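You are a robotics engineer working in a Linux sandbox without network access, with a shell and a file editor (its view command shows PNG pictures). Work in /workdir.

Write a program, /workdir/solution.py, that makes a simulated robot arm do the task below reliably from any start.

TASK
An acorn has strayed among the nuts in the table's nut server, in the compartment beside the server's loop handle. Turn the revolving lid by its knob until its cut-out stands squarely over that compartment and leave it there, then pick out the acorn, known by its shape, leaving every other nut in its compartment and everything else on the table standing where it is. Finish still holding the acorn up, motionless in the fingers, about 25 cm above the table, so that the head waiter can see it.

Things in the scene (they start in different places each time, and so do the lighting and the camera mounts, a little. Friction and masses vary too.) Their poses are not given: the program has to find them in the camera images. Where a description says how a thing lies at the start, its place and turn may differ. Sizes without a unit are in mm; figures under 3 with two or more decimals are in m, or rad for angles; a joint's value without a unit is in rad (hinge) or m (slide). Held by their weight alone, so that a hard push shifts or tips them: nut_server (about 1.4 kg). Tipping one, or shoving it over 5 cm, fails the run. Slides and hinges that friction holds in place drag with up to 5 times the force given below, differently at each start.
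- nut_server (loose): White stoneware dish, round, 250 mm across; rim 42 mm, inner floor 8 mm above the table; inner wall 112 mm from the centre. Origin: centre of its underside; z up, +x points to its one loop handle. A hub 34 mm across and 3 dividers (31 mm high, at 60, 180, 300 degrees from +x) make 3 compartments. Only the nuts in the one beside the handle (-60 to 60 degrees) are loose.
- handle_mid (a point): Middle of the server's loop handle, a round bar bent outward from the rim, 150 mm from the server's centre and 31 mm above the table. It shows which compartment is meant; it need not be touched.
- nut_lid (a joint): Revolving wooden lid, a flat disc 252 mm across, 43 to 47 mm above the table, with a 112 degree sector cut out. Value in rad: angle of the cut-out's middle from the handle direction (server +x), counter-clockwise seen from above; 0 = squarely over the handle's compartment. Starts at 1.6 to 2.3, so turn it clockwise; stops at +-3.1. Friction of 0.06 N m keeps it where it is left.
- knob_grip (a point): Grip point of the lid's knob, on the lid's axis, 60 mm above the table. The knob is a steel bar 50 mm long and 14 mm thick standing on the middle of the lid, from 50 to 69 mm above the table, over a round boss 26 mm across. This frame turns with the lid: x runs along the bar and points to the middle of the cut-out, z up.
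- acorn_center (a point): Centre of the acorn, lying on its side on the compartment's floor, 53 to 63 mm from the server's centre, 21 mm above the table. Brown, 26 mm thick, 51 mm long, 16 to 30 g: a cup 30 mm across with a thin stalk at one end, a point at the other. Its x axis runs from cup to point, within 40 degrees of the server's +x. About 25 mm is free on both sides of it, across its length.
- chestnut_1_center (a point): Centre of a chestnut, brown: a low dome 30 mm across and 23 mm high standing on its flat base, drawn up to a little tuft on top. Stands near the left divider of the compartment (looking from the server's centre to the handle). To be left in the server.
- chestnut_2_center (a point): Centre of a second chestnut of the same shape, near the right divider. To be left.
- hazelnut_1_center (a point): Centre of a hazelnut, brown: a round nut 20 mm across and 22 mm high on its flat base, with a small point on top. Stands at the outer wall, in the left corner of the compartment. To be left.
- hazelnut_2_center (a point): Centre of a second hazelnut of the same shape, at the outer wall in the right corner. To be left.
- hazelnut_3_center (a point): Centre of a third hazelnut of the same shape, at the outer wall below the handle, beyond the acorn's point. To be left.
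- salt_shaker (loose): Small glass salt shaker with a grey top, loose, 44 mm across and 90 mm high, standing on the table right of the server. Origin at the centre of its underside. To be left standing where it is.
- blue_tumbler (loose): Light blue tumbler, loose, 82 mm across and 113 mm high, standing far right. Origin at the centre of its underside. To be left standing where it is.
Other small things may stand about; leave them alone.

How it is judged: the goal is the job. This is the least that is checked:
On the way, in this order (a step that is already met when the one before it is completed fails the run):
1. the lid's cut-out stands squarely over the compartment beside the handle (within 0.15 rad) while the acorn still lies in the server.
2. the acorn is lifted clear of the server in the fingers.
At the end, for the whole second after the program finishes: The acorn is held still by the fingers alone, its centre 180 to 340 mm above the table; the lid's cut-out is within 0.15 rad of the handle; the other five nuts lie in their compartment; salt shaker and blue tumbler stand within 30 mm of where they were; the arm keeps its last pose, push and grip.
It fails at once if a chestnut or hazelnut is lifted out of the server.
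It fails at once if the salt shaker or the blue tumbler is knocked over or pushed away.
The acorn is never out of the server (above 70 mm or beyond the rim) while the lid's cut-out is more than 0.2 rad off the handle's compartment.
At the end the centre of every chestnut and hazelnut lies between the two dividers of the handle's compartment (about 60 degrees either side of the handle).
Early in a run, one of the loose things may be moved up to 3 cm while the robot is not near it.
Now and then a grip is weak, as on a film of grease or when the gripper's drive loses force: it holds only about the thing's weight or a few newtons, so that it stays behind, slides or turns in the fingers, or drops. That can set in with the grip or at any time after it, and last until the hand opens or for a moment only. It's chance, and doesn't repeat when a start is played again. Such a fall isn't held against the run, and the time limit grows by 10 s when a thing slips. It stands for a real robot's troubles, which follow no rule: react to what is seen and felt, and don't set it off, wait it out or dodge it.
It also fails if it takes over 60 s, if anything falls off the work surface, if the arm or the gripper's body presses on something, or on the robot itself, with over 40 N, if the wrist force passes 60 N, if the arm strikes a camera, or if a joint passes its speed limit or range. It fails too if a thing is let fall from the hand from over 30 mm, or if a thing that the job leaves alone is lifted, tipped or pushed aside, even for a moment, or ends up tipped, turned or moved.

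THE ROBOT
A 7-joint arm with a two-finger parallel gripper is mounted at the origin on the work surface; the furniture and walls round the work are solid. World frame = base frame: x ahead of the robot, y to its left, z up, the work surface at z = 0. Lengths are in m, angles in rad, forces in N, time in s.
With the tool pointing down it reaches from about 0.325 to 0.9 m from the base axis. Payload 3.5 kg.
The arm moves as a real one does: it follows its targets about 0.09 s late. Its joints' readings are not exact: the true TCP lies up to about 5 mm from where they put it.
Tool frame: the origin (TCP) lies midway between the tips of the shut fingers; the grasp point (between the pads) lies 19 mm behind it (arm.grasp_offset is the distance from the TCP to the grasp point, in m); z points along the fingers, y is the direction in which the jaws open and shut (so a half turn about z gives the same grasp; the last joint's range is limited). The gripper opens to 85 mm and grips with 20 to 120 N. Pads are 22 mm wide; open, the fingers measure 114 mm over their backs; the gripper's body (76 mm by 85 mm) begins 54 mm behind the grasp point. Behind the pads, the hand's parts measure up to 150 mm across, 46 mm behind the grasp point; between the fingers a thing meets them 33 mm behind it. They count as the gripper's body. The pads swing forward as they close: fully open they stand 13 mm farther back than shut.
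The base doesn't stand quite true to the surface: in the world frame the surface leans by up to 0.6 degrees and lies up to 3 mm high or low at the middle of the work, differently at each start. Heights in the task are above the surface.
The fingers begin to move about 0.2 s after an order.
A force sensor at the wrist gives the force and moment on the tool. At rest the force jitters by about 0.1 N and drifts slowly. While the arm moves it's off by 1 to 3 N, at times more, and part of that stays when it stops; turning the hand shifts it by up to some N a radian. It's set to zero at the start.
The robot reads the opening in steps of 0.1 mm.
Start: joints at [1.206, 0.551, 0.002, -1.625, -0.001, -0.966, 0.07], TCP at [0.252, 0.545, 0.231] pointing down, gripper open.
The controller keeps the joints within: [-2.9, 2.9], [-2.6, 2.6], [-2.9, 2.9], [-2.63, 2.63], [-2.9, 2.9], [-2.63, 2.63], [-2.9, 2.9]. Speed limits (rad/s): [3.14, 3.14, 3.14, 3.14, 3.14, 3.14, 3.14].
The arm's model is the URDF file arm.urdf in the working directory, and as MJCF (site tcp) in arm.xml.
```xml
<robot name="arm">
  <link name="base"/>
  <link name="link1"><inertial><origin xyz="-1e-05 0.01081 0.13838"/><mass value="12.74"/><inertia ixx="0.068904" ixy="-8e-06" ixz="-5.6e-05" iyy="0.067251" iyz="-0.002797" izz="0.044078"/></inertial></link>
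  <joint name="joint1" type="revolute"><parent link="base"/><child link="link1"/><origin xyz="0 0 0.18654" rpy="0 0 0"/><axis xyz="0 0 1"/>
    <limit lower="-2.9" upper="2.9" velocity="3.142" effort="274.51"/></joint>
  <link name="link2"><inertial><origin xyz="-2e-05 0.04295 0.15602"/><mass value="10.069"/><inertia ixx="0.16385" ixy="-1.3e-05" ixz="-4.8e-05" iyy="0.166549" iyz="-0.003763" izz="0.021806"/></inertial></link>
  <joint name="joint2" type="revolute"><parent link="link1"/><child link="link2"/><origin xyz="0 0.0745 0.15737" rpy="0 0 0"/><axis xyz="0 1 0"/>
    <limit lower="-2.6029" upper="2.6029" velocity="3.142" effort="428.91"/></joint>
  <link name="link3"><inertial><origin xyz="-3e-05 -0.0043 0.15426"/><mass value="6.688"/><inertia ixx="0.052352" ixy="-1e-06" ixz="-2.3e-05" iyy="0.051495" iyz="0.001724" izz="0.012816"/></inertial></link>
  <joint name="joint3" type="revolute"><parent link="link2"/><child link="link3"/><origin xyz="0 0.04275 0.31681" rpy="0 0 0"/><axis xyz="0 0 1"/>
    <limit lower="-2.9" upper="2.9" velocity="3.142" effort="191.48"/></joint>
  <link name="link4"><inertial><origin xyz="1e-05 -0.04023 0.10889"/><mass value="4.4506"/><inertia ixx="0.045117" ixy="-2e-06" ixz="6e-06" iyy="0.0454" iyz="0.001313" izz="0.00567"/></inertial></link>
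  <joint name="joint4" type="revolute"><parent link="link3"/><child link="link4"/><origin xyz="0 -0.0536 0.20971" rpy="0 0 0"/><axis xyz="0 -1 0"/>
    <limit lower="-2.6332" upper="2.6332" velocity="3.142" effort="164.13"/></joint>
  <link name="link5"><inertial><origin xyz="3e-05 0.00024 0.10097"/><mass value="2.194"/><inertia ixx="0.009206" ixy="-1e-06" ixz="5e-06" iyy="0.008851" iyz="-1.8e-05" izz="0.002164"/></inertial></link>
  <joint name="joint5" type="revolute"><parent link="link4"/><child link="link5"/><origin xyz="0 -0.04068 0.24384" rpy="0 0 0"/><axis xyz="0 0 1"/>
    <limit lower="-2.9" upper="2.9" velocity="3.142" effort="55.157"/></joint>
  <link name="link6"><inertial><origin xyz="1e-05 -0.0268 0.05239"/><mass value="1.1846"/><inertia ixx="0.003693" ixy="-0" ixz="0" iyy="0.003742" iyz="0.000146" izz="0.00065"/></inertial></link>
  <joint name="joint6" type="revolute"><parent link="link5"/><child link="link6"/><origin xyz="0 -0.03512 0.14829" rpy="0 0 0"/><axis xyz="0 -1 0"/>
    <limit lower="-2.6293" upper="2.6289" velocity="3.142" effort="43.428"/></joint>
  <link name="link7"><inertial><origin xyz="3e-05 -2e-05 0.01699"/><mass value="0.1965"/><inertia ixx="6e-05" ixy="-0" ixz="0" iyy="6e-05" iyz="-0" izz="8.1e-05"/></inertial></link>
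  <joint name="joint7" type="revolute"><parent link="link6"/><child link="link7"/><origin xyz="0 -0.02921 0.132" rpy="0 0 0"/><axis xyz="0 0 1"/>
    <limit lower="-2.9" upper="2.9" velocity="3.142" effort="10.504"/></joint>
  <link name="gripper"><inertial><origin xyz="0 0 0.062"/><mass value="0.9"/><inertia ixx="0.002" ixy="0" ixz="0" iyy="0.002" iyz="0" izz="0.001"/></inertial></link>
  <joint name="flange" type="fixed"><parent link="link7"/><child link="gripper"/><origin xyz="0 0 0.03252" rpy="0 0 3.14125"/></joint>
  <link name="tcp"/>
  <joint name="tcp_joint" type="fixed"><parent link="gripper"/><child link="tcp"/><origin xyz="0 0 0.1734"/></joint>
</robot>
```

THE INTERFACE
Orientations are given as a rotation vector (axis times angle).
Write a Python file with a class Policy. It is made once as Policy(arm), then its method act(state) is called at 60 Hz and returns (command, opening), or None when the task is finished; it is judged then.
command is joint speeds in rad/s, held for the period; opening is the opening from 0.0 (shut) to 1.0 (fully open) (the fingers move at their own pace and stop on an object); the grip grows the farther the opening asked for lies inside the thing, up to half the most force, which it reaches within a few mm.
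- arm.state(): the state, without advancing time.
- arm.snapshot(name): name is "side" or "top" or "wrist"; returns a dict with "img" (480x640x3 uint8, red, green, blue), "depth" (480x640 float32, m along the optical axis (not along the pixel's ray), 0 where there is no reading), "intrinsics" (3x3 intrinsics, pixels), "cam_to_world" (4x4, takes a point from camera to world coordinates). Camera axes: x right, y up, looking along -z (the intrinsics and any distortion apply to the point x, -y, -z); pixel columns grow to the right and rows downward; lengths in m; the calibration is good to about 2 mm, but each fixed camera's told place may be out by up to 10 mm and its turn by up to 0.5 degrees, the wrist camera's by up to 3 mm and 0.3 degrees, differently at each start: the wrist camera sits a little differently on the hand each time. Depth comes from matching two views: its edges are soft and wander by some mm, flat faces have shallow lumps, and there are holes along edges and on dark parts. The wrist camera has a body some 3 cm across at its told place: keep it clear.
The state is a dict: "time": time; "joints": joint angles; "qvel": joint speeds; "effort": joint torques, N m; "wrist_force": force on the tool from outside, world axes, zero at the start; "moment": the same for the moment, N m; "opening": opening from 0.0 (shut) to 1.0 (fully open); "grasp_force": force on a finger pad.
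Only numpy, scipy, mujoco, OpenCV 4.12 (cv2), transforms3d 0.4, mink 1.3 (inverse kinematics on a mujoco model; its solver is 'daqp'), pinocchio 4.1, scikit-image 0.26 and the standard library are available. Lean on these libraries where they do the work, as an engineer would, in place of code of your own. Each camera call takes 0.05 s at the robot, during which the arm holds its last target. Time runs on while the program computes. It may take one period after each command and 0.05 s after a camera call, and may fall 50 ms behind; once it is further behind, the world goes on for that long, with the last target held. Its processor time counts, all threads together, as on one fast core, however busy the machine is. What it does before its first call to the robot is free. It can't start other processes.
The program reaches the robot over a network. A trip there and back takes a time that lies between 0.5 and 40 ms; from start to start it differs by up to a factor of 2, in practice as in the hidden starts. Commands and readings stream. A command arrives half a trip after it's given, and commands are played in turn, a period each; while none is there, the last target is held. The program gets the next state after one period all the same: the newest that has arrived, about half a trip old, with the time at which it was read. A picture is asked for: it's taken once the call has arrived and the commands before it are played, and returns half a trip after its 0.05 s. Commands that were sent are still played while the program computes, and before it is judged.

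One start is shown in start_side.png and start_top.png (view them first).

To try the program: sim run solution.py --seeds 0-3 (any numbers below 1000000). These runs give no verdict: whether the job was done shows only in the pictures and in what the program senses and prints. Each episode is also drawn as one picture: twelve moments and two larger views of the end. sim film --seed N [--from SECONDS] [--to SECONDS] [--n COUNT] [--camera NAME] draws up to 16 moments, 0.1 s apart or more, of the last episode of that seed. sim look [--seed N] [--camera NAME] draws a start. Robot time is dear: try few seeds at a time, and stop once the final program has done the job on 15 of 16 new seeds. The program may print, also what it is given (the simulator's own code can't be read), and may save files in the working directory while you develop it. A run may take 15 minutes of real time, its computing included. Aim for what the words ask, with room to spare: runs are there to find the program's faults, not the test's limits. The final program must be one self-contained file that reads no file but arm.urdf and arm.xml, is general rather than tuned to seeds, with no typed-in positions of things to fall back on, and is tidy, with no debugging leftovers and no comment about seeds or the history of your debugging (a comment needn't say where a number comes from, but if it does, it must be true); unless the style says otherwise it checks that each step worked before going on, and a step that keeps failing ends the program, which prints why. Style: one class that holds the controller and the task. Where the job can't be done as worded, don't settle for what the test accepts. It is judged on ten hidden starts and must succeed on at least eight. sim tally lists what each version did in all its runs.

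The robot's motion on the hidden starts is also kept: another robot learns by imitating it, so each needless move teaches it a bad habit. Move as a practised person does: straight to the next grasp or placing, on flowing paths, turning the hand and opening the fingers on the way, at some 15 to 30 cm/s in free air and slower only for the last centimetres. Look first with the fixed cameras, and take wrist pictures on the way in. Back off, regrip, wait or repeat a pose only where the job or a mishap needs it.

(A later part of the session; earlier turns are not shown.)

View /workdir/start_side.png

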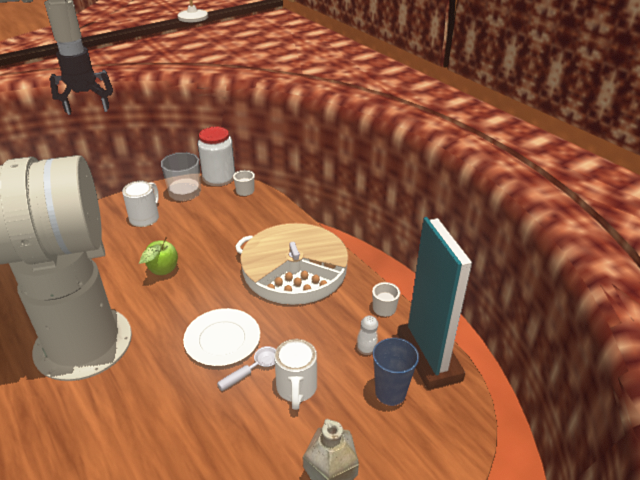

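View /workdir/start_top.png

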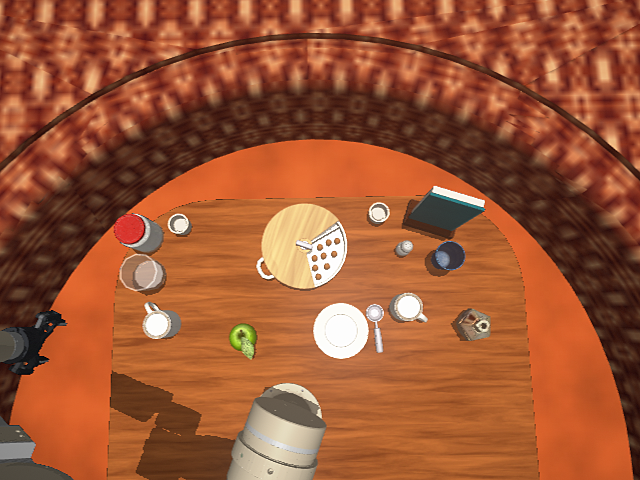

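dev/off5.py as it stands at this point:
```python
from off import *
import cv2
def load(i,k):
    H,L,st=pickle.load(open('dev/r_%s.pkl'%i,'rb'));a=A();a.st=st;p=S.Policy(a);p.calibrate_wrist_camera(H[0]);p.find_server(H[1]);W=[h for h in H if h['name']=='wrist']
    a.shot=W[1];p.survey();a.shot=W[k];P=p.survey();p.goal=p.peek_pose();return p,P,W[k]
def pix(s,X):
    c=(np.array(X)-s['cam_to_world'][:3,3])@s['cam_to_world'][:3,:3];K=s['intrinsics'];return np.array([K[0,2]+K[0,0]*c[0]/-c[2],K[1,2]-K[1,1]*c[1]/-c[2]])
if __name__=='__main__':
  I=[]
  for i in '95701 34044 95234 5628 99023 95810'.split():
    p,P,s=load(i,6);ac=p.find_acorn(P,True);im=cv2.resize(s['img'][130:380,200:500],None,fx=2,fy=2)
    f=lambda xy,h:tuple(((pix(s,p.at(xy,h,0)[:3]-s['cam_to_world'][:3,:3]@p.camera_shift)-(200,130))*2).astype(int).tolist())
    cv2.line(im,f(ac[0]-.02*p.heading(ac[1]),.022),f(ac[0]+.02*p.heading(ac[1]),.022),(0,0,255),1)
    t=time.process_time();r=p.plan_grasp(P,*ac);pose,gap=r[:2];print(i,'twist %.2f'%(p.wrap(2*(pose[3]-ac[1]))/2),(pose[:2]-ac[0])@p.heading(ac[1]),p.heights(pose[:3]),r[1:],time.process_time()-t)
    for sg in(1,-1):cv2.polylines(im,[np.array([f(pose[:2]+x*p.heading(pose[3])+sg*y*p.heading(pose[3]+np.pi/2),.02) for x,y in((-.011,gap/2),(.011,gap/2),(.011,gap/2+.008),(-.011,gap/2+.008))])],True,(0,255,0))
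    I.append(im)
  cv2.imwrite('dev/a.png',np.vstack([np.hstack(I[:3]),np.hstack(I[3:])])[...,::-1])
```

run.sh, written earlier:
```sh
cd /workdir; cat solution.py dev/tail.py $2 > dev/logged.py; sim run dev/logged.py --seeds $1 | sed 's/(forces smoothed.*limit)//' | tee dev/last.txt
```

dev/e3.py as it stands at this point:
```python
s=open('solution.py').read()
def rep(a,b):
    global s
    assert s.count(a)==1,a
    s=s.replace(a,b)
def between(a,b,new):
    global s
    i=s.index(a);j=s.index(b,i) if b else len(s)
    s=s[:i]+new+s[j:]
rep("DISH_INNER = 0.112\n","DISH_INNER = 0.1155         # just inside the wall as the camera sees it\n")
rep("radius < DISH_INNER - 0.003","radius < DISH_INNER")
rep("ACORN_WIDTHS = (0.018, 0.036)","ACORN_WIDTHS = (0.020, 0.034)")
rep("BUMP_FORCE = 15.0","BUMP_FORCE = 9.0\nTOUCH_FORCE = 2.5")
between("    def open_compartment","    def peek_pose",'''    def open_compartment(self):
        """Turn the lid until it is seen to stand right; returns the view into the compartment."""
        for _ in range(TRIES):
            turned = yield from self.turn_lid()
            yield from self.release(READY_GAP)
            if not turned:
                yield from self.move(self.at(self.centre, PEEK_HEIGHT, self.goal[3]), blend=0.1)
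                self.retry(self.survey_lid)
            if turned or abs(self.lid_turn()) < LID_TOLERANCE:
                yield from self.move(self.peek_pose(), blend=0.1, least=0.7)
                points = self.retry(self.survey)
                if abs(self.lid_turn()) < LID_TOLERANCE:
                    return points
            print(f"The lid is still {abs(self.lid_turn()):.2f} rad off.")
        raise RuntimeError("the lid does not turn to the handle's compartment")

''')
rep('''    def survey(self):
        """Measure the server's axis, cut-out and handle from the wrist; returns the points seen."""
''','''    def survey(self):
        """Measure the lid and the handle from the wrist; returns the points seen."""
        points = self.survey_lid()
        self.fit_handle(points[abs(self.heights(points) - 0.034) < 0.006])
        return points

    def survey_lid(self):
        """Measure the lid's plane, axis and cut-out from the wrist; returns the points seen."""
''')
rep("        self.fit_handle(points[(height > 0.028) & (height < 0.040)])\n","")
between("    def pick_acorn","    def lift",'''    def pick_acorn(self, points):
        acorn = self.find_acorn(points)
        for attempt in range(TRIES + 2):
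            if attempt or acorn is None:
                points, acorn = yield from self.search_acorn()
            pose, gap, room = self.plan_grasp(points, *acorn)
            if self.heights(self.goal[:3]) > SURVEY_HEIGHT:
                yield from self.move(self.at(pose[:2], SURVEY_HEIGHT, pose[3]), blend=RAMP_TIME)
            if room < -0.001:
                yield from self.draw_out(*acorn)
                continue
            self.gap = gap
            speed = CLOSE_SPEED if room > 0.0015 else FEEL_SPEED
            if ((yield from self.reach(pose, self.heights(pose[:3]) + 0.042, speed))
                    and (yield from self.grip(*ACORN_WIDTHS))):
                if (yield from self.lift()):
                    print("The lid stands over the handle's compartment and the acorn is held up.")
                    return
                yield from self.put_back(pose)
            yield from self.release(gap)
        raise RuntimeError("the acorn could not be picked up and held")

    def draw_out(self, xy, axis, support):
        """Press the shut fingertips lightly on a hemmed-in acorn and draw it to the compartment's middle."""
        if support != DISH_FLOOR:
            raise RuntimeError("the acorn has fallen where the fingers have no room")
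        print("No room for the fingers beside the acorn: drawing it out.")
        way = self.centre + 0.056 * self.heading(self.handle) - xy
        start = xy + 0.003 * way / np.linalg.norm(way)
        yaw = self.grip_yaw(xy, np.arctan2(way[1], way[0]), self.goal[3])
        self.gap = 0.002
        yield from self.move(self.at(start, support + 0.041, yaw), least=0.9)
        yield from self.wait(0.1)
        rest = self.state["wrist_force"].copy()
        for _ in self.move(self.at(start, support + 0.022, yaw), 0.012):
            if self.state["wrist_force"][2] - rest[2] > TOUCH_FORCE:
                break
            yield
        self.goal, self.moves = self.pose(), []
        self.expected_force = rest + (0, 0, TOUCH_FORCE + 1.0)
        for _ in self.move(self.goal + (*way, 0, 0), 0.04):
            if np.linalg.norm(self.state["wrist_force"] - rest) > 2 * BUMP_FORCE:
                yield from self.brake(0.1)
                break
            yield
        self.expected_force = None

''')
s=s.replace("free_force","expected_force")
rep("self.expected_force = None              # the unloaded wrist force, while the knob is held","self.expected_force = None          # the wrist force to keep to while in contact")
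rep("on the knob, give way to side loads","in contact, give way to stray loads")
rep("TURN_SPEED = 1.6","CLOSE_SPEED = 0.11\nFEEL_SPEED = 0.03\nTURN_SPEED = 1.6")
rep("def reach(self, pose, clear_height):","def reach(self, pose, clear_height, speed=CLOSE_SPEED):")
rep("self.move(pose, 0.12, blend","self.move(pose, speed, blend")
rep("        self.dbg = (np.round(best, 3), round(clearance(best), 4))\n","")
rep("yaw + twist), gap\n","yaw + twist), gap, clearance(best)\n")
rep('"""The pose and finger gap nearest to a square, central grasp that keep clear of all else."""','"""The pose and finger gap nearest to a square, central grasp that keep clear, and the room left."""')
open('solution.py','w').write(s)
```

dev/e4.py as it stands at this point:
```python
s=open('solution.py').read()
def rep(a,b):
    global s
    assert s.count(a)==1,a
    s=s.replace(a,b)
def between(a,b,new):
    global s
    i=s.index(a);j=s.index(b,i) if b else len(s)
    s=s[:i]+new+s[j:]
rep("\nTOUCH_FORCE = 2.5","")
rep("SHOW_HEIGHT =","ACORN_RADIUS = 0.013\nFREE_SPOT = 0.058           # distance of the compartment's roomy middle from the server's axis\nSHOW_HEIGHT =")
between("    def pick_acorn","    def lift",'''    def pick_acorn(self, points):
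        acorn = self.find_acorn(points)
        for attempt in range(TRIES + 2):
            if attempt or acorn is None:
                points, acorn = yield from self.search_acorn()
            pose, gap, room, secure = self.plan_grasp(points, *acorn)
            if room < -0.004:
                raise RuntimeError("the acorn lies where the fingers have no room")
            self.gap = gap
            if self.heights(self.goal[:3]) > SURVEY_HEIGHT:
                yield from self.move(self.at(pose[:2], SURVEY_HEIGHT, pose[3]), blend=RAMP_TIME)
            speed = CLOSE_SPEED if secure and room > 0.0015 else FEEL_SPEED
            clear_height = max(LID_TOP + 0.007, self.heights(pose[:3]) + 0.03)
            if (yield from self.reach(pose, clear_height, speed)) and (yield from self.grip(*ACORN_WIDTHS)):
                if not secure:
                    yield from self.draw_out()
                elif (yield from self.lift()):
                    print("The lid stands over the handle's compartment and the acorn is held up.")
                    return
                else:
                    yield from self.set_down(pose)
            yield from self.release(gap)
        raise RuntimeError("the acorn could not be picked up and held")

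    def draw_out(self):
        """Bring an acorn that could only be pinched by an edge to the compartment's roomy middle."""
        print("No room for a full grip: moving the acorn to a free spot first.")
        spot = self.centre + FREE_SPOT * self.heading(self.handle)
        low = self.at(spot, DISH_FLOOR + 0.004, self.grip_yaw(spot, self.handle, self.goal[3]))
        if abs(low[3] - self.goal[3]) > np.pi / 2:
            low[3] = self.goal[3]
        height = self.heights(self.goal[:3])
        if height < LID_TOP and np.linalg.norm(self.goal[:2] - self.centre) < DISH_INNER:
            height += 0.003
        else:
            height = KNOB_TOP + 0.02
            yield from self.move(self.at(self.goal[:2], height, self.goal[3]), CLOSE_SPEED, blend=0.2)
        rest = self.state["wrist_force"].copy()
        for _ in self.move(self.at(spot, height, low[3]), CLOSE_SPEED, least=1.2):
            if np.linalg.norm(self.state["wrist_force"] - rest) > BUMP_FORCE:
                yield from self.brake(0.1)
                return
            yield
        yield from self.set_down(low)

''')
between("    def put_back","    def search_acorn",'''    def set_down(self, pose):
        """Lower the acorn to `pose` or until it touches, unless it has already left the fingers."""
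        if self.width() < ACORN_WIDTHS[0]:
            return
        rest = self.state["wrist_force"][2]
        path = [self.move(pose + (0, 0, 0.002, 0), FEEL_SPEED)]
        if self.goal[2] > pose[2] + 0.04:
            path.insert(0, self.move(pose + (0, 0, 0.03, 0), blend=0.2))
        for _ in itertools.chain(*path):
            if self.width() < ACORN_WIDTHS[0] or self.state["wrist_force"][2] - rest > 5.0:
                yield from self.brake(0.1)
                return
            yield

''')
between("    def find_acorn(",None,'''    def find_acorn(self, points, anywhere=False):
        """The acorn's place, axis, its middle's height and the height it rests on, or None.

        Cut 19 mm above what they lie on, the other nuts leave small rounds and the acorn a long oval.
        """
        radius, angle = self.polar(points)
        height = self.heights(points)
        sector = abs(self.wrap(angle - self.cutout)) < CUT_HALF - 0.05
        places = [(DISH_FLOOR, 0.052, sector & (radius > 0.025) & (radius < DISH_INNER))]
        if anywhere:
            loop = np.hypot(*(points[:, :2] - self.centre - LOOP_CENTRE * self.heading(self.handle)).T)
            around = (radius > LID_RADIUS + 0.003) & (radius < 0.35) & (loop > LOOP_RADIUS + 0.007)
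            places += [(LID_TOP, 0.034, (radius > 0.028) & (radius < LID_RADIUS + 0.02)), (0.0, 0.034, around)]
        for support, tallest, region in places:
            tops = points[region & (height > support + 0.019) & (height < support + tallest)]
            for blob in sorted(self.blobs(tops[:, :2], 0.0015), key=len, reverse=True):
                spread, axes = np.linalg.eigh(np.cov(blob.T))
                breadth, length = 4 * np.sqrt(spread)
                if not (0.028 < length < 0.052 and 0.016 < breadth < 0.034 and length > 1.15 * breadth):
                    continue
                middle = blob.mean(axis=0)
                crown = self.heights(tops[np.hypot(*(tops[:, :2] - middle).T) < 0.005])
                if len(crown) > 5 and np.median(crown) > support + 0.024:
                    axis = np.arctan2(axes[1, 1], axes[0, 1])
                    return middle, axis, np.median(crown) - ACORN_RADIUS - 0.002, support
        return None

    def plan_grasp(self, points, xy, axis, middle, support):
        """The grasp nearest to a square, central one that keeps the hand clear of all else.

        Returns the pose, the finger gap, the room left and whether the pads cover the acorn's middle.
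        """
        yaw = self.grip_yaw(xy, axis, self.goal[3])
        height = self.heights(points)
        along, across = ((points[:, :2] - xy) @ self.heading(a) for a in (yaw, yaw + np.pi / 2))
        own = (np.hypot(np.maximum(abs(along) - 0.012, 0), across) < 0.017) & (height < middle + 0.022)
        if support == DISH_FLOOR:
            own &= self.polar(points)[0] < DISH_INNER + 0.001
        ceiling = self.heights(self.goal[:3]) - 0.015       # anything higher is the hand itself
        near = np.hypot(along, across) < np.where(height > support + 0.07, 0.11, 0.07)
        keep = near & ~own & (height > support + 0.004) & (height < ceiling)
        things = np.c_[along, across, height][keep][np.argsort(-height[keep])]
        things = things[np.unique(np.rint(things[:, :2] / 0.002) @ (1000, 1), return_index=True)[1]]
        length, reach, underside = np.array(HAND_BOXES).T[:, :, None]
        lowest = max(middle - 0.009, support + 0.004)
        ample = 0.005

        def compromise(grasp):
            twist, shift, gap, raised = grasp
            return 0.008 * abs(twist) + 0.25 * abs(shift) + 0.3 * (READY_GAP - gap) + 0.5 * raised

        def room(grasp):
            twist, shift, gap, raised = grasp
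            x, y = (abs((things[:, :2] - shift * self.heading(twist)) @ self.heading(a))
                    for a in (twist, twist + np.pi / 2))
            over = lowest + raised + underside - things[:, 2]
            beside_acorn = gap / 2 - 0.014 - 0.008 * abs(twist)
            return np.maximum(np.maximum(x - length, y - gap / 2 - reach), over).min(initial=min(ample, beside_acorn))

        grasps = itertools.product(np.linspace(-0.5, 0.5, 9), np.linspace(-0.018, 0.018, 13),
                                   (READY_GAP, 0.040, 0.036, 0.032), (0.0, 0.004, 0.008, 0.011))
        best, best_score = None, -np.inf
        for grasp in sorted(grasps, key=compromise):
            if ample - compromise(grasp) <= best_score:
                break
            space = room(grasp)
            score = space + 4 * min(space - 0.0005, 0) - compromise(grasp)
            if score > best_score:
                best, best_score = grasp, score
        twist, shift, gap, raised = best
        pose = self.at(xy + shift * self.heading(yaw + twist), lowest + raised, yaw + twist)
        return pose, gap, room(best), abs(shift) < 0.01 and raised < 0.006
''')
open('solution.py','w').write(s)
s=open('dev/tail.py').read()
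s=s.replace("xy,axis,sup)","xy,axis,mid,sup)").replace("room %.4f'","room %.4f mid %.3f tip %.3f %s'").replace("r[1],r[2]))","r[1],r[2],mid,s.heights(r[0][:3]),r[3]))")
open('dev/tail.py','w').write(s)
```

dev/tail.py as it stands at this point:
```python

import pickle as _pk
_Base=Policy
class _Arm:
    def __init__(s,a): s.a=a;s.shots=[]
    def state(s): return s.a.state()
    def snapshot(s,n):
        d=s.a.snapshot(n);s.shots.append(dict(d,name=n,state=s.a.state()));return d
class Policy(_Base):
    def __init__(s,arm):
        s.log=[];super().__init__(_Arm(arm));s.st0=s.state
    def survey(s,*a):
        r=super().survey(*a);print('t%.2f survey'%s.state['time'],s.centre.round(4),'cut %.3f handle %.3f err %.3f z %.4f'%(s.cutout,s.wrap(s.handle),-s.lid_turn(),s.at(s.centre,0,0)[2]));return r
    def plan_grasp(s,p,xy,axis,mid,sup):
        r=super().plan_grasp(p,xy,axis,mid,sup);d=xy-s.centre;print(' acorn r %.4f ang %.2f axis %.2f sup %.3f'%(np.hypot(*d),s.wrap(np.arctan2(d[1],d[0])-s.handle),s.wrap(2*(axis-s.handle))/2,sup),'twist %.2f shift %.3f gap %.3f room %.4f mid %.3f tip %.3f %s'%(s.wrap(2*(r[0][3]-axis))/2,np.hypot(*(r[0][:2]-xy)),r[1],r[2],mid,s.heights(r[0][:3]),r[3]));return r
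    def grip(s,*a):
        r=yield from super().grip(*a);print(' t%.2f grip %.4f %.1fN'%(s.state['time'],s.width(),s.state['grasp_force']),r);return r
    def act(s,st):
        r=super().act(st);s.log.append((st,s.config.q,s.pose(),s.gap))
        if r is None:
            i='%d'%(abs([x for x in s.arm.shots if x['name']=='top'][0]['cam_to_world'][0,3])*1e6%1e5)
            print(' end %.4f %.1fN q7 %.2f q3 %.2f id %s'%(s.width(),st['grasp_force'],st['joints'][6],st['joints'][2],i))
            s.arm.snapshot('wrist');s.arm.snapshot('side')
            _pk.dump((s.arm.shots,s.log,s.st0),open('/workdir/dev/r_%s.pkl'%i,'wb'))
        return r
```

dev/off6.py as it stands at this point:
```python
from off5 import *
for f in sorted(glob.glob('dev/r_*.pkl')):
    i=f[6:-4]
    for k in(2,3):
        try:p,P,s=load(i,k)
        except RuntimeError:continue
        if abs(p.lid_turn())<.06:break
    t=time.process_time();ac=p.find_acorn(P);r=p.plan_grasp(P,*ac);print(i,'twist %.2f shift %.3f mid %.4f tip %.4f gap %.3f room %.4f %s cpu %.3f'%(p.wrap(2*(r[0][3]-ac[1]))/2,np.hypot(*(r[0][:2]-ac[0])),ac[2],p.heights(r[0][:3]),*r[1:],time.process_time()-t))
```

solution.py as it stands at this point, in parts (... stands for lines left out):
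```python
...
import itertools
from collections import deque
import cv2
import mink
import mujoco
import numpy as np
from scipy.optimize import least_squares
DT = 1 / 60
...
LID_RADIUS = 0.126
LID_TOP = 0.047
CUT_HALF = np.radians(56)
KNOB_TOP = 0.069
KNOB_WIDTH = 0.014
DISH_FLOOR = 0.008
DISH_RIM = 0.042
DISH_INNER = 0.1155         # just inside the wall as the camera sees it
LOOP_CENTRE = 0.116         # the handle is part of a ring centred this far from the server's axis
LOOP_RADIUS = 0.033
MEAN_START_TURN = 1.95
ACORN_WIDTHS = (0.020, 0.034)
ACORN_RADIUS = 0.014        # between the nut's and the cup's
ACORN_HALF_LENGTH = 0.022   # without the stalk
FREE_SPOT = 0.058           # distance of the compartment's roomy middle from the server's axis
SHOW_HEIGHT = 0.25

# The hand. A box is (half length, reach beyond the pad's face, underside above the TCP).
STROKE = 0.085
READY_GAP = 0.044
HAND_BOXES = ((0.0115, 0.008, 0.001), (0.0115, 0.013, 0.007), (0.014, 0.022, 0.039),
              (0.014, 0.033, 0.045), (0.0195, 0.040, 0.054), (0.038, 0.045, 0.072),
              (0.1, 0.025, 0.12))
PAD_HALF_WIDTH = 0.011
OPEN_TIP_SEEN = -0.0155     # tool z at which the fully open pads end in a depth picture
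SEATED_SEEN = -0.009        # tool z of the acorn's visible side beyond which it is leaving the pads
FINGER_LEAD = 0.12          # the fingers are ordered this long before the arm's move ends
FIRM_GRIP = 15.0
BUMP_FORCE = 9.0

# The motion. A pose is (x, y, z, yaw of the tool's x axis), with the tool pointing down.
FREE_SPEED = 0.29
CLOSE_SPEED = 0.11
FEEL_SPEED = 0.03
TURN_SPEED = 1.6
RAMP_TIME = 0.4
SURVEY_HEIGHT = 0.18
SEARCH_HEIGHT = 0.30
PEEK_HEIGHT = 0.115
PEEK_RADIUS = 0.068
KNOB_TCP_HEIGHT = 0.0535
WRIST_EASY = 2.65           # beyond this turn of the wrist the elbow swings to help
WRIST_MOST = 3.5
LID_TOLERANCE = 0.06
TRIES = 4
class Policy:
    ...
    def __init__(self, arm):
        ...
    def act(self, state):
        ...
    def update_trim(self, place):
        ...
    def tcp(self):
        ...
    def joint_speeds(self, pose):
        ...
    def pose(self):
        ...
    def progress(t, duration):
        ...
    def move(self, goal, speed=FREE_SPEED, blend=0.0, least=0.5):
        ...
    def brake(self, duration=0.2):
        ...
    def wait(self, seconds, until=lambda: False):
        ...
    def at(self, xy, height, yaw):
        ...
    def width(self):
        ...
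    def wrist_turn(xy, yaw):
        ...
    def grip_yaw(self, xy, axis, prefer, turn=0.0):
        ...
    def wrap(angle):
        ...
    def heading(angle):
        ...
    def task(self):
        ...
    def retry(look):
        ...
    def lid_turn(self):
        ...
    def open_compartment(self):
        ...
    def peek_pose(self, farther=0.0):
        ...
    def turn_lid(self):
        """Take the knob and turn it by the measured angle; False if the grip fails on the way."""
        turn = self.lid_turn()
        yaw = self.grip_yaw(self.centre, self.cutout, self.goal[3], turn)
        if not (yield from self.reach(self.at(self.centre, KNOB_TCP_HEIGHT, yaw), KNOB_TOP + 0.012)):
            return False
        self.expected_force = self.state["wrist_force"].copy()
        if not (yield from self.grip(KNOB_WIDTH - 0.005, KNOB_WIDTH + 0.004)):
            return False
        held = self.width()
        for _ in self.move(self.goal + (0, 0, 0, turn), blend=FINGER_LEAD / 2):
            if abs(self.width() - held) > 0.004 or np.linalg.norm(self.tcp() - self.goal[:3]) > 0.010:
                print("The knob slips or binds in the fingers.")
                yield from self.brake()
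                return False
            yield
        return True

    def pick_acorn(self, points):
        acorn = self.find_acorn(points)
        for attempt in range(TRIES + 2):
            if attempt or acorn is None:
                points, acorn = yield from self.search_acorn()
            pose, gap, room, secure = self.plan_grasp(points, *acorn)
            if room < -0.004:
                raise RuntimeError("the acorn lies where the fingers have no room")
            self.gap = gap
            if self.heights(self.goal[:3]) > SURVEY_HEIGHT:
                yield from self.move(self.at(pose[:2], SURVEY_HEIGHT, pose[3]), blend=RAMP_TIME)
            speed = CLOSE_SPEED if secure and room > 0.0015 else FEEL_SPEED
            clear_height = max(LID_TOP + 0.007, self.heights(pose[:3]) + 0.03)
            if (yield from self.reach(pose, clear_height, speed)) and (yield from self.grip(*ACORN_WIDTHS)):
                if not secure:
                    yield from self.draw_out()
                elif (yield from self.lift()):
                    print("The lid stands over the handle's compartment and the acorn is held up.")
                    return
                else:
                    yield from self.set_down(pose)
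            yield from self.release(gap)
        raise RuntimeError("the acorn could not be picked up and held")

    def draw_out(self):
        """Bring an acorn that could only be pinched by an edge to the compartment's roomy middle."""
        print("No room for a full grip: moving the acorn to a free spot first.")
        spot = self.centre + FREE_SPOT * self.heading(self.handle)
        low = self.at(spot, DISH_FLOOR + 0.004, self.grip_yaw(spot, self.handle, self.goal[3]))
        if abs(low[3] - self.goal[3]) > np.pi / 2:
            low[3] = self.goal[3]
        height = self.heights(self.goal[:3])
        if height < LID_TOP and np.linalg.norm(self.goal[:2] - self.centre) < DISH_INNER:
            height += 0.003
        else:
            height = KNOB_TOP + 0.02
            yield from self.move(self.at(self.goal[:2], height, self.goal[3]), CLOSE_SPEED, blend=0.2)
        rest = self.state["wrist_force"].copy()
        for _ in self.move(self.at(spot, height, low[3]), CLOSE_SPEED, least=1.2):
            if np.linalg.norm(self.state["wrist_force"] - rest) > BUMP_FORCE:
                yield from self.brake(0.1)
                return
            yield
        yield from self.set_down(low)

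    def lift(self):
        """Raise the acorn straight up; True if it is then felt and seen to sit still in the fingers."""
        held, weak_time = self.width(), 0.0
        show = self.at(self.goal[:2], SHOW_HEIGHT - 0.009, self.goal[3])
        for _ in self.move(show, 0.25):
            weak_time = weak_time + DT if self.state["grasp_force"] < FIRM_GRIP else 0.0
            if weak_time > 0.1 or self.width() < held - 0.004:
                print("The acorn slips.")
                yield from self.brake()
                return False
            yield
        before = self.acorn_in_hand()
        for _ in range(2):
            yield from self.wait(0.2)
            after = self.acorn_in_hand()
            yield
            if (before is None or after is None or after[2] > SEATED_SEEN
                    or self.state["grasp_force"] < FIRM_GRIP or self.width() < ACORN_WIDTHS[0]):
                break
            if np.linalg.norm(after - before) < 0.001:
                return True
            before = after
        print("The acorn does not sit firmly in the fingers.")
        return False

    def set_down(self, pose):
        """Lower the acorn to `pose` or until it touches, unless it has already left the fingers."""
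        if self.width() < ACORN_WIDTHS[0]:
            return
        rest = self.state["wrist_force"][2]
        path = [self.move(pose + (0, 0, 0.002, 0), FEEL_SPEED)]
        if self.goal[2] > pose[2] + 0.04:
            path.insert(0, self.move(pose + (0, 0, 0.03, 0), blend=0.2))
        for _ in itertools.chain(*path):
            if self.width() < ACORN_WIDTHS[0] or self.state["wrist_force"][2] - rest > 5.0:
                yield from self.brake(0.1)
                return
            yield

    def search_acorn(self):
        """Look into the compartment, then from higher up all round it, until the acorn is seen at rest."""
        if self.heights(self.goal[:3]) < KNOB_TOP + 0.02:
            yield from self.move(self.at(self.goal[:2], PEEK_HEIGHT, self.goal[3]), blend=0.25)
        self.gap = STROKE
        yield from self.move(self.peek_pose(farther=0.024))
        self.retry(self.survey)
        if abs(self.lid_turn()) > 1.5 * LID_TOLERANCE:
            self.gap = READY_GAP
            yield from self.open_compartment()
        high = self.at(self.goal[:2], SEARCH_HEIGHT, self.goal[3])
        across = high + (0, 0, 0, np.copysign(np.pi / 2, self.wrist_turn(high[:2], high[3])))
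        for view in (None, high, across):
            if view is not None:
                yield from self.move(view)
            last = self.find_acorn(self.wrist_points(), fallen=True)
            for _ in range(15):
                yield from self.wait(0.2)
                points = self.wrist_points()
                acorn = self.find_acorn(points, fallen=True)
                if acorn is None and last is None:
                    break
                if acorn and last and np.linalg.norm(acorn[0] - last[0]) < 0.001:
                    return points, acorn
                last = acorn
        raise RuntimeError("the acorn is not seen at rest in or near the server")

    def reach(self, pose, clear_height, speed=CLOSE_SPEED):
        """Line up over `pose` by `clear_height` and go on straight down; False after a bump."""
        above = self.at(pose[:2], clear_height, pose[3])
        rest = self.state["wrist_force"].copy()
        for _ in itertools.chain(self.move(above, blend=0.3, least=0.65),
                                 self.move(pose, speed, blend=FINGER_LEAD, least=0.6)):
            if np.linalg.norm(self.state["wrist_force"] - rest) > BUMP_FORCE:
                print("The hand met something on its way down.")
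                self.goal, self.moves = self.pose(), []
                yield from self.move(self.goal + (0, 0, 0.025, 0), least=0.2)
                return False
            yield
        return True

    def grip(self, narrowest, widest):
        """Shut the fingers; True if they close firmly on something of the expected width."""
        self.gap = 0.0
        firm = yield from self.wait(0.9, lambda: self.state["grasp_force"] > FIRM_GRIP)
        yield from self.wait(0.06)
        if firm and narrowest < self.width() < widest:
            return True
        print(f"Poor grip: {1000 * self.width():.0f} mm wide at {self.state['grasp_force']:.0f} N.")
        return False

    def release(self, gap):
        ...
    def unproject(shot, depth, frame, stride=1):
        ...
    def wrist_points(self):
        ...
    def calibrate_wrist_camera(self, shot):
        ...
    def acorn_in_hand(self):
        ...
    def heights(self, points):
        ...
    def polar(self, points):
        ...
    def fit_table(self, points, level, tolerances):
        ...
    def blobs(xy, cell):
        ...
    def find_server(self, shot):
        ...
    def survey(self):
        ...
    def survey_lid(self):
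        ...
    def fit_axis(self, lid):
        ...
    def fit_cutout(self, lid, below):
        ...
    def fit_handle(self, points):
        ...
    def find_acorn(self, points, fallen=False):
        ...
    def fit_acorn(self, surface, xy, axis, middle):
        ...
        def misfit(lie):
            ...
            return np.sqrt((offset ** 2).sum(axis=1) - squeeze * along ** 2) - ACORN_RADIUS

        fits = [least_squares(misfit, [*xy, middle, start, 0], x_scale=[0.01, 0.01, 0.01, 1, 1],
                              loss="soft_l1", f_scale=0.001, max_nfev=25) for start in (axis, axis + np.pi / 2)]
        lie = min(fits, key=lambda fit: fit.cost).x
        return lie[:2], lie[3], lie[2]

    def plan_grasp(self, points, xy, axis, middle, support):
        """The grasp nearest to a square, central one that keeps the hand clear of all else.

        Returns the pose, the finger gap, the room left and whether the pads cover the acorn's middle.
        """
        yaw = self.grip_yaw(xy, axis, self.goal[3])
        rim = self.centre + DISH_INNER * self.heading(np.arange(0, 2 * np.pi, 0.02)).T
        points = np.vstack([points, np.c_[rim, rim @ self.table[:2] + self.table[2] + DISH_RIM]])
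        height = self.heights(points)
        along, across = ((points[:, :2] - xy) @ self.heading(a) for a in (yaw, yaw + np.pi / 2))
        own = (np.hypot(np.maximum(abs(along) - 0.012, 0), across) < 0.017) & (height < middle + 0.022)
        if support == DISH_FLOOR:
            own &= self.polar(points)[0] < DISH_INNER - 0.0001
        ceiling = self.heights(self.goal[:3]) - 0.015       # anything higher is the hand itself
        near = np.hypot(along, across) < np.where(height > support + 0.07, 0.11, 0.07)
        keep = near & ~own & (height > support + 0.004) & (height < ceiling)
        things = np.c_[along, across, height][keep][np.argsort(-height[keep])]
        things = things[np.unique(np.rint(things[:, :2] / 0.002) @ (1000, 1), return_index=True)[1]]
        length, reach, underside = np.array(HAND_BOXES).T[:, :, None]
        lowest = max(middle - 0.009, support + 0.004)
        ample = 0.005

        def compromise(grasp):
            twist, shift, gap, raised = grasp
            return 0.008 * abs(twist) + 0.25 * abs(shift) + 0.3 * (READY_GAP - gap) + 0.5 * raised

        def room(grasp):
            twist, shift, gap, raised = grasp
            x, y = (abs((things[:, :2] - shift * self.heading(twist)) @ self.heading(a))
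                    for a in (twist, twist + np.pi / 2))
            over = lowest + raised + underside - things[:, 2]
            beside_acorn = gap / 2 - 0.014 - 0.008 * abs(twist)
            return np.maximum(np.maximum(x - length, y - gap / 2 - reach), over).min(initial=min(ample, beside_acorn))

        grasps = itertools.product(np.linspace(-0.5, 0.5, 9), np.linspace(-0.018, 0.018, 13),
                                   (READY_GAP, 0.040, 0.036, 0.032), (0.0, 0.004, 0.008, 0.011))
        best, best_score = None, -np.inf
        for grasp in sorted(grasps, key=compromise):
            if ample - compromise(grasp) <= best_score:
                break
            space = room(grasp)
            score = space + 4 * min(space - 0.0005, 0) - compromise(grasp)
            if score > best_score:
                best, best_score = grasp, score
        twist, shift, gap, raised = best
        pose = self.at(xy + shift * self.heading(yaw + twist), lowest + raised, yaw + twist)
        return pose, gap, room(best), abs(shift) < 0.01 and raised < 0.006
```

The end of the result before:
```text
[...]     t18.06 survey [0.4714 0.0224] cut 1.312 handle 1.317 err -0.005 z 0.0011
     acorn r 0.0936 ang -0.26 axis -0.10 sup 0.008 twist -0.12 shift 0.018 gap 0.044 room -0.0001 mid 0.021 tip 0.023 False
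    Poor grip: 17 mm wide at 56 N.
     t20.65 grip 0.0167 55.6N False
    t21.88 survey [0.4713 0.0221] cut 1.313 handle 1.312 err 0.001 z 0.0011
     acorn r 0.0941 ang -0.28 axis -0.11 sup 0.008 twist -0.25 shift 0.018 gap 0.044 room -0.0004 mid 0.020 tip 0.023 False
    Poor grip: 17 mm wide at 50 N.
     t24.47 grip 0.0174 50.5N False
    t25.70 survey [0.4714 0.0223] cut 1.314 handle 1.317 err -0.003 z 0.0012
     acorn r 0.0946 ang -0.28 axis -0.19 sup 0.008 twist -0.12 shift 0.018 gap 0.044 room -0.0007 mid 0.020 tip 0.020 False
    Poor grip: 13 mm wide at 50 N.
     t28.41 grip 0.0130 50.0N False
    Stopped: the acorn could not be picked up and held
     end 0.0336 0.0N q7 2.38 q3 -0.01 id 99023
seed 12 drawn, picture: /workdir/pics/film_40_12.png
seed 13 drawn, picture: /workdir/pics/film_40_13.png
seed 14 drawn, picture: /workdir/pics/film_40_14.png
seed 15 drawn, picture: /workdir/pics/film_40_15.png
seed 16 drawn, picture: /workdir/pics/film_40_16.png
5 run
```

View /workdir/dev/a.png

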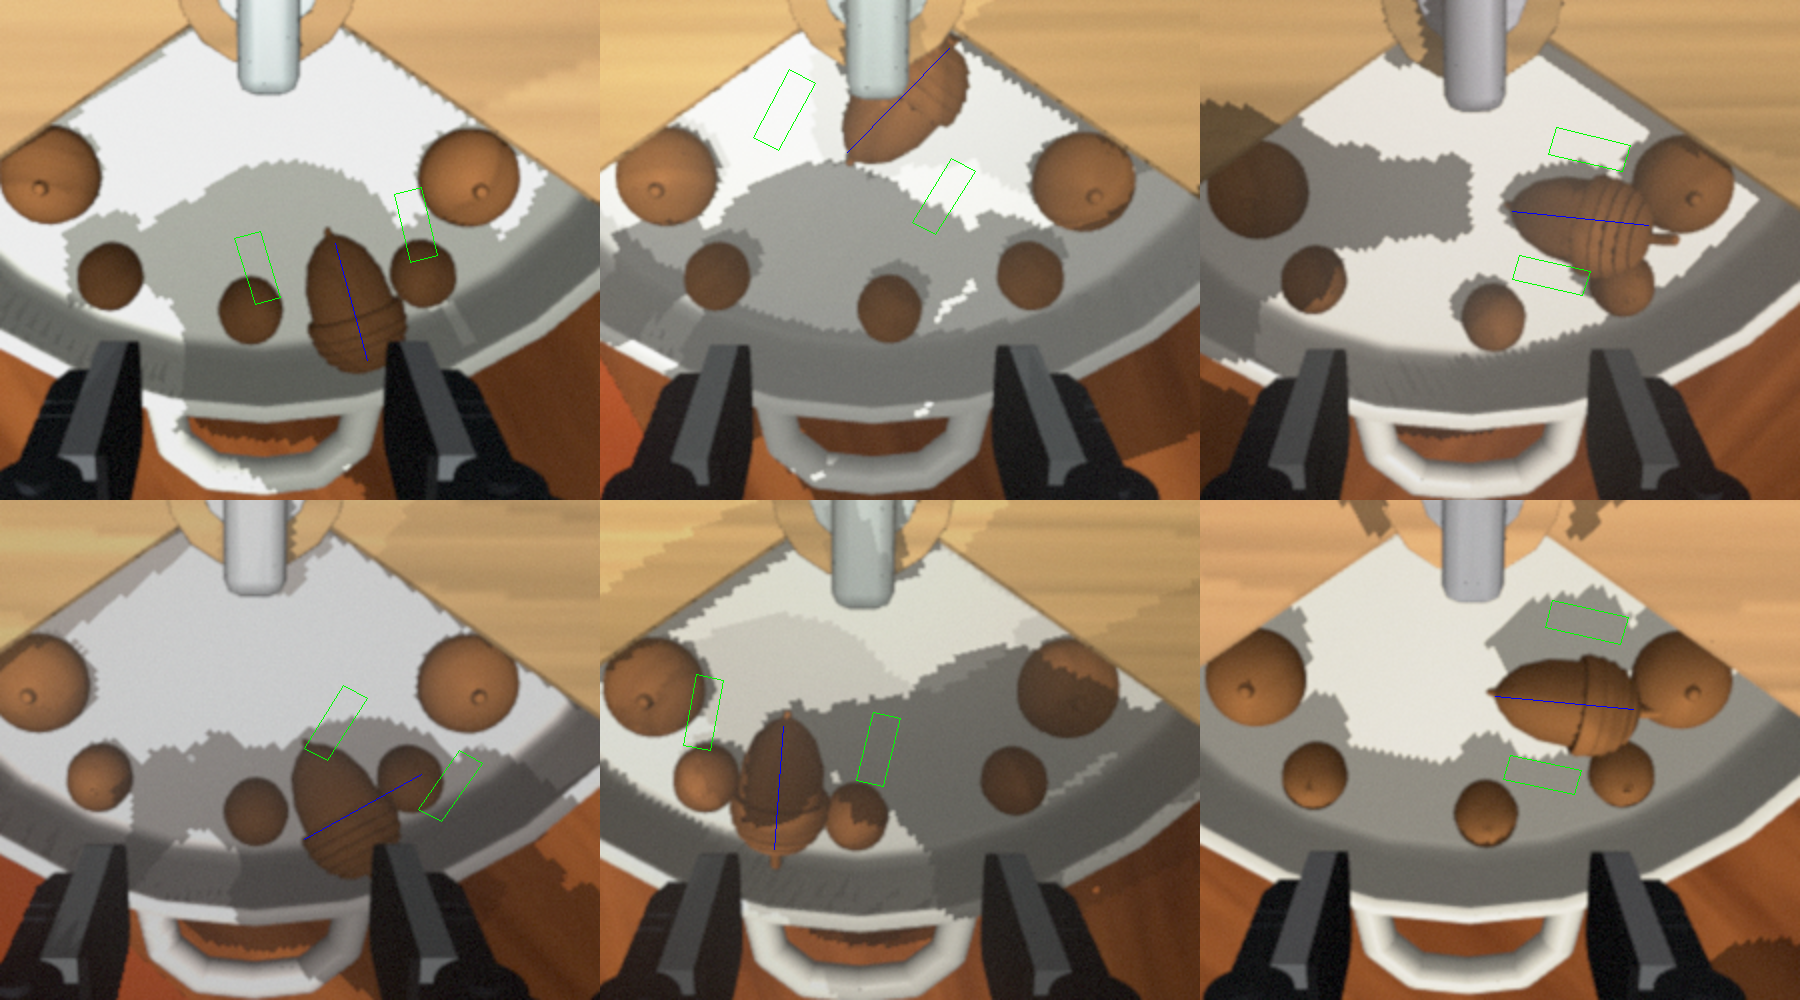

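```bash
cd /workdir; cat dev/ed.py - > dev/e6.py <<'E'
rep("READY_GAP = 0.044\n","READY_GAP = 0.044\nSNUG_GAP = 0.031\n")
rep("FEEL_SPEED = 0.03","FEEL_SPEED = 0.025")
rep("BUMP_FORCE = 9.0","BUMP_FORCE = 9.0\nTOUCH_FORCE = 4.5")
between("    def pick_acorn","    def lift",'''    def pick_acorn(self, points):
        acorn = self.find_acorn(points)
        for attempt in range(TRIES):
            if attempt or acorn is None:
                points, acorn = yield from self.search_acorn()
            arrived = yield from self.approach_acorn(points, acorn)
            gap = self.gap
            if arrived and (yield from self.grip(*ACORN_WIDTHS)):
                if (yield from self.lift()):
                    print("The lid stands over the handle's compartment and the acorn is held up.")
                    return
                yield from self.set_down()
            yield from self.release(gap)
        raise RuntimeError("the acorn could not be picked up and held")

    def approach_acorn(self, points, acorn):
        """Bring the open fingers down on both sides of the acorn; False if they don't get there."""
        pose, self.gap, room = self.plan_grasp(points, *acorn, gaps=(READY_GAP, 0.040, 0.036))
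        roomy = room > 0.0015
        if room < 0:
            nuts = (self.polar(points)[0] < DISH_INNER) & (self.heights(points) < DISH_RIM - 0.005)
            pose, _, room = self.plan_grasp(points[~nuts], *acorn, gaps=(READY_GAP,))
            self.gap = SNUG_GAP
        if room < -0.003:
            raise RuntimeError("the acorn lies where the fingers have no room")
        if self.heights(self.goal[:3]) > SURVEY_HEIGHT:
            yield from self.move(self.at(pose[:2], SURVEY_HEIGHT, pose[3]), blend=RAMP_TIME)
        clear_height = self.heights(pose[:3]) + 0.042
        return (yield from (self.reach if roomy else self.feel_in)(pose, clear_height))

    def feel_in(self, pose, clear_height):
        """Go down slowly in a tight spot; on touching a nut, spread the fingers to ease it aside."""
        gap = self.gap
        yield from self.move(self.at(pose[:2], clear_height, pose[3]), blend=0.1, least=0.8)
        rest = self.state["wrist_force"].copy()
        for _ in range(TRIES + 1):
            path = itertools.chain(self.move(pose, FEEL_SPEED, least=0.3), self.wait(0.1))
            if (yield from self.guarded(path, rest, TOUCH_FORCE)):
                return True
            self.expected_force = rest
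            for self.gap in (READY_GAP + 0.004, gap):
                yield from self.wait(0.35)
            self.expected_force = None
        return False

''')
rep('''        held, weak_time = self.width(), 0.0
''','''        held, weak_time = self.width(), 0.0
        self.expected_force = None
''')
between("    def set_down","    def search_acorn",'''    def set_down(self):
        """Lower a badly held acorn into the compartment's middle, unless it has left the fingers."""
        rest = self.state["wrist_force"].copy()
        low = self.at(self.goal[:2], DISH_FLOOR + 0.006, self.goal[3])
        path = []
        if self.heights(self.goal[:3]) > KNOB_TOP + 0.02:
            spot = self.centre + FREE_SPOT * self.heading(self.handle)
            low = self.at(spot, DISH_FLOOR + 0.006, self.grip_yaw(spot, self.handle, self.goal[3]))
            path = [self.move(self.at(spot, KNOB_TOP + 0.02, low[3]), blend=0.25),
                    self.move(low + (0, 0, 0.02, 0), CLOSE_SPEED, blend=0.25)]
        for _ in self.guarded(itertools.chain(*path, self.move(low, FEEL_SPEED)), rest, BUMP_FORCE):
            if self.width() < ACORN_WIDTHS[0] / 2:
                yield from self.brake()
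                return
            yield

''')
between("        for _ in itertools.chain(self.move(above, blend=0.3","    def grip(",'''        path = itertools.chain(self.move(above, blend=0.3, least=0.65),
                               self.move(pose, CLOSE_SPEED, blend=FINGER_LEAD, least=0.6))
        if (yield from self.guarded(path, rest, BUMP_FORCE)):
            return True
        print("The hand met something on its way down.")
        yield from self.move(self.goal + (0, 0, 0.02, 0), least=0.25)
        return False

    def guarded(self, path, rest, limit):
        """Follow `path`; if the wrist force leaves `rest` by `limit`, stop there and return False."""
        for _ in path:
            if np.linalg.norm(self.state["wrist_force"] - rest) > limit:
                self.goal, self.moves = self.pose(), []
                self.goal[2] = max(self.goal[2], self.tcp()[2] - 0.001)
                return False
            yield
        return True

''')
rep("def reach(self, pose, clear_height, speed=CLOSE_SPEED):","def reach(self, pose, clear_height):")
rep('''        self.expected_force = self.state["wrist_force"].copy()
''','')
rep('''        self.gap = 0.0
''','''        self.gap = 0.0
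        yield from self.wait(0.25)
        self.expected_force = self.state["wrist_force"].copy()
''')
rep("self.wait(0.9, lambda","self.wait(0.65, lambda")
rep("axis, middle, support):","axis, middle, support, gaps):")
rep("Returns the pose, the finger gap, the room left and whether the pads cover the acorn's middle.","Returns the pose, the finger gap and the room left round the hand.")
between("        grasps = itertools.product","        best, best_score = None",'''        grasps = itertools.product(np.linspace(-0.5, 0.5, 9), np.linspace(-0.012, 0.012, 9), gaps, (0.0, 0.004))
''')
rep(", abs(shift) < 0.01 and raised < 0.006","")
open('solution.py','w').write(s)
s=open('dev/tail.py').read()
s=s.replace("xy,axis,mid,sup)","xy,axis,mid,sup,gaps)").replace("r[3]))","''))")
open('dev/tail.py','w').write(s)
E
python3 dev/e6.py; sed -i 's/p.plan_grasp(P,\*ac)/p.plan_grasp(P,*ac,(.044,.04,.036))/' dev/off5.py dev/off6.py; python3 dev/off5.py && bash dev/run.sh 12-16 dev/inj1.py
```

```text
95701 twist 0.50 -0.005265495371342245 0.012 (0.036, np.float64(-0.004996602292026711)) 0.04767198100000014
34044 twist 0.00 -0.01200000000000001 0.012 (0.036, np.float64(-0.007216177132659175)) 0.04960215599999995
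95234 twist -0.12 0.0029765930016879857 0.016502128199434286 (0.036, np.float64(0.0005448705909689502)) 0.06123824
5628 twist 0.50 -0.0052654953713422575 0.012 (0.04, np.float64(-0.006469019560811122)) 0.049656531000000115
99023 twist -0.25 -0.011626949060527737 0.016 (0.036, np.float64(-0.004539772906913262)) 0.050809097000000136
95810 twist -0.13 0.0 0.012 (0.04, np.float64(0.0008524376098072665)) 0.0396605619999999
seed 12: ran (33.57 s, 0.3 s of it while the program computed)
  peaks : {'wrist_N': 14.27, 'joint_speed': 0.51}
  printed:
    t1.87 survey [0.4723 0.1529] cut 2.882 handle 1.035 err 1.847 z -0.0010
     t3.29 grip 0.0124 60.9N True
    t5.76 survey [0.4707 0.1522] cut 1.035 handle 1.030 err 0.006 z -0.0014
     acorn r 0.0563 ang -0.01 axis 0.44 sup 0.008 twist 0.00 shift 0.000 gap 0.044 room 0.0041 mid 0.020 tip 0.012 
     t7.24 grip 0.0236 59.2N True
    DROP 0.17749643274902194
    The acorn slips.
    t10.03 survey [0.4714 0.1526] cut 1.037 handle 1.035 err 0.002 z -0.0014
     acorn r 0.0976 ang 0.22 axis 0.16 sup 0.008 twist 0.00 shift 0.012 gap 0.036 room -0.0053 mid 0.020 tip 0.016 
     acorn r 0.0976 ang 0.22 axis 0.16 sup 0.008 twist 0.00 shift 0.009 gap 0.044 room 0.0050 mid 0.020 tip 0.012 
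    t17.67 survey [0.4709 0.1525] cut 1.033 handle 1.030 err 0.003 z -0.0014
     acorn r 0.0976 ang 0.22 axis 0.17 sup 0.008 twist 0.12 shift 0.012 gap 0.036 room -0.0051 mid 0.020 tip 0.016 
     acorn r 0.0976 ang 0.22 axis 0.17 sup 0.008 twist 0.00 shift 0.009 gap 0.044 room 0.0050 mid 0.020 tip 0.012 
    t25.36 survey [0.4713 0.153 ] cut 1.036 handle 1.030 err 0.006 z -0.0014
     acorn r 0.0972 ang 0.22 axis 0.17 sup 0.008 twist 0.00 shift 0.012 gap 0.036 room -0.0057 mid 0.020 tip 0.016 
     acorn r 0.0972 ang 0.22 axis 0.17 sup 0.008 twist 0.00 shift 0.006 gap 0.044 room 0.0046 mid 0.020 tip 0.012 
    Stopped: the acorn could not be picked up and held
     end 0.0311 1.9N q7 2.44 q3 -0.02 id 95701
seed 13: ran (35.18 s, 0.19 s of it while the program computed)
  peaks : {'wrist_N': 13.65, 'joint_speed': 0.51}
  printed:
    t2.23 survey [0.5206 0.069 ] cut 2.832 handle 1.173 err 1.659 z -0.0000
     t3.73 grip 0.0124 61.6N True
    t6.08 survey [0.5185 0.0689] cut 1.177 handle 1.173 err 0.004 z -0.0002
     acorn r 0.0627 ang -0.01 axis 0.49 sup 0.008 twist 0.00 shift 0.000 gap 0.044 room 0.0050 mid 0.020 tip 0.012 
     t7.56 grip 0.0236 59.4N True
    DROP 0.17436135853319484
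    The acorn slips.
    t10.31 survey [0.5185 0.0691] cut 1.176 handle 1.168 err 0.008 z -0.0001
     acorn r 0.0976 ang 0.20 axis -0.11 sup 0.008 twist -0.25 shift 0.012 gap 0.036 room -0.0017 mid 0.020 tip 0.016 
     acorn r 0.0976 ang 0.20 axis -0.11 sup 0.008 twist 0.12 shift 0.012 gap 0.044 room 0.0050 mid 0.020 tip 0.012 
    t18.30 survey [0.5184 0.0691] cut 1.178 handle 1.173 err 0.005 z -0.0001
     acorn r 0.0978 ang 0.20 axis -0.12 sup 0.008 twist -0.25 shift 0.012 gap 0.036 room -0.0015 mid 0.020 tip 0.016 
     acorn r 0.0978 ang 0.20 axis -0.12 sup 0.008 twist 0.12 shift 0.012 gap 0.044 room 0.0048 mid 0.020 tip 0.012 
    t26.46 survey [0.5181 0.0689] cut 1.178 handle 1.168 err 0.009 z -0.0001
     acorn r 0.0984 ang 0.20 axis -0.11 sup 0.008 twist -0.25 shift 0.012 gap 0.036 room -0.0015 mid 0.020 tip 0.016 
     acorn r 0.0984 ang 0.20 axis -0.11 sup 0.008 twist 0.25 shift 0.009 gap 0.044 room 0.0050 mid 0.020 tip 0.012 
    Stopped: the acorn could not be picked up and held
     end 0.0311 0.0N q7 2.19 q3 -0.00 id 34044
seed 14: ran (15.44 s)
  peaks : {'wrist_N': 7.45, 'joint_speed': 0.51}
  printed:
    t2.48 survey [ 0.5166 -0.0289] cut -2.073 handle 2.156 err 2.055 z -0.0007
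     t3.89 grip 0.0124 60.6N True
    t6.49 survey [ 0.5176 -0.0296] cut 2.159 handle 2.161 err -0.001 z -0.0007
     acorn r 0.0581 ang 0.08 axis -0.03 sup 0.008 twist 0.00 shift 0.000 gap 0.044 room 0.0050 mid 0.020 tip 0.012 
     t7.97 grip 0.0236 58.9N True
    DROP 0.14817375408145494
    The acorn slips.
    t10.62 survey [ 0.5174 -0.0289] cut 2.158 handle 2.161 err -0.002 z -0.0005
     acorn r 0.0646 ang 0.06 axis 0.11 sup 0.008 twist 0.00 shift 0.000 gap 0.044 room 0.0050 mid 0.020 tip 0.012 
     t12.40 grip 0.0235 59.0N True
    The lid stands over the handle's compartment and the acorn is held up.
     end 0.0247 21.6N q7 1.00 q3 -0.00 id 95234
seed 15: ran (12.24 s, 0.07 s of it while the program computed)
  peaks : {'wrist_N': 6.17, 'joint_speed': 0.51}
  printed:
    t2.23 survey [0.512  0.0621] cut 2.829 handle 0.813 err 2.016 z -0.0018
     t3.66 grip 0.0124 60.0N True
    t6.24 survey [0.5114 0.0612] cut 0.814 handle 0.813 err 0.000 z -0.0025
     acorn r 0.0553 ang 0.08 axis -0.05 sup 0.008 twist 0.00 shift 0.000 gap 0.044 room 0.0050 mid 0.021 tip 0.012 
     t7.72 grip 0.0235 58.9N True
    DROP 0.12286652054560802
    The acorn slips.
    t10.16 survey [0.5119 0.0615] cut 0.809 handle 0.813 err -0.004 z -0.0026
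     acorn r 0.1023 ang 0.32 axis -0.74 sup 0.008 twist 0.25 shift 0.012 gap 0.036 room -0.0073 mid 0.022 tip 0.017 
     acorn r 0.1023 ang 0.32 axis -0.74 sup 0.008 twist 0.50 shift 0.012 gap 0.044 room -0.0058 mid 0.022 tip 0.013 
    Stopped: the acorn lies where the fingers have no room
     end 0.0850 0.0N q7 2.57 q3 -0.07 id 5628
seed 16: ran (34.73 s, 0.06 s of it while the program computed)
  peaks : {'wrist_N': 14.88, 'joint_speed': 0.51}
  printed:
    t2.33 survey [0.4721 0.0216] cut -2.931 handle 1.312 err 2.040 z 0.0016
     t3.76 grip 0.0124 62.0N True
    t6.34 survey [0.4712 0.0216] cut 1.315 handle 1.312 err 0.003 z 0.0011
     acorn r 0.0546 ang 0.10 axis -0.51 sup 0.008 twist 0.00 shift 0.003 gap 0.044 room 0.0044 mid 0.020 tip 0.012 
     t7.83 grip 0.0234 58.8N True
    DROP 0.20052688974817698
    The acorn slips.
    t10.68 survey [0.4716 0.0223] cut 1.314 handle 1.317 err -0.003 z 0.0011
     acorn r 0.0911 ang -0.24 axis -0.12 sup 0.008 twist -0.12 shift 0.012 gap 0.044 room -0.0044 mid 0.020 tip 0.012 
     acorn r 0.0911 ang -0.24 axis -0.12 sup 0.008 twist 0.00 shift 0.003 gap 0.044 room 0.0048 mid 0.020 tip 0.012 
    t18.42 survey [0.471 0.022] cut 1.312 handle 1.312 err -0.000 z 0.0011
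     acorn r 0.0913 ang -0.24 axis -0.13 sup 0.008 twist -0.12 shift 0.012 gap 0.036 room -0.0029 mid 0.020 tip 0.016 
     acorn r 0.0913 ang -0.24 axis -0.13 sup 0.008 twist 0.00 shift 0.003 gap 0.044 room 0.0050 mid 0.020 tip 0.012 
    t26.29 survey [0.4714 0.0224] cut 1.315 handle 1.312 err 0.003 z 0.0012
     acorn r 0.0908 ang -0.24 axis -0.10 sup 0.008 twist -0.12 shift 0.012 gap 0.044 room -0.0041 mid 0.021 tip 0.012 
     acorn r 0.0908 ang -0.24 axis -0.10 sup 0.008 twist 0.00 shift 0.003 gap 0.044 room 0.0048 mid 0.021 tip 0.012 
    Stopped: the acorn could not be picked up and held
     end 0.0311 0.0N q7 2.20 q3 -0.00 id 99023
seed 12 drawn, picture: /workdir/pics/film_45_12.png
seed 13 drawn, picture: /workdir/pics/film_45_13.png
seed 14 drawn, picture: /workdir/pics/film_45_14.png
seed 15 drawn, picture: /workdir/pics/film_45_15.png
seed 16 drawn, picture: /workdir/pics/film_45_16.png
5 run
```

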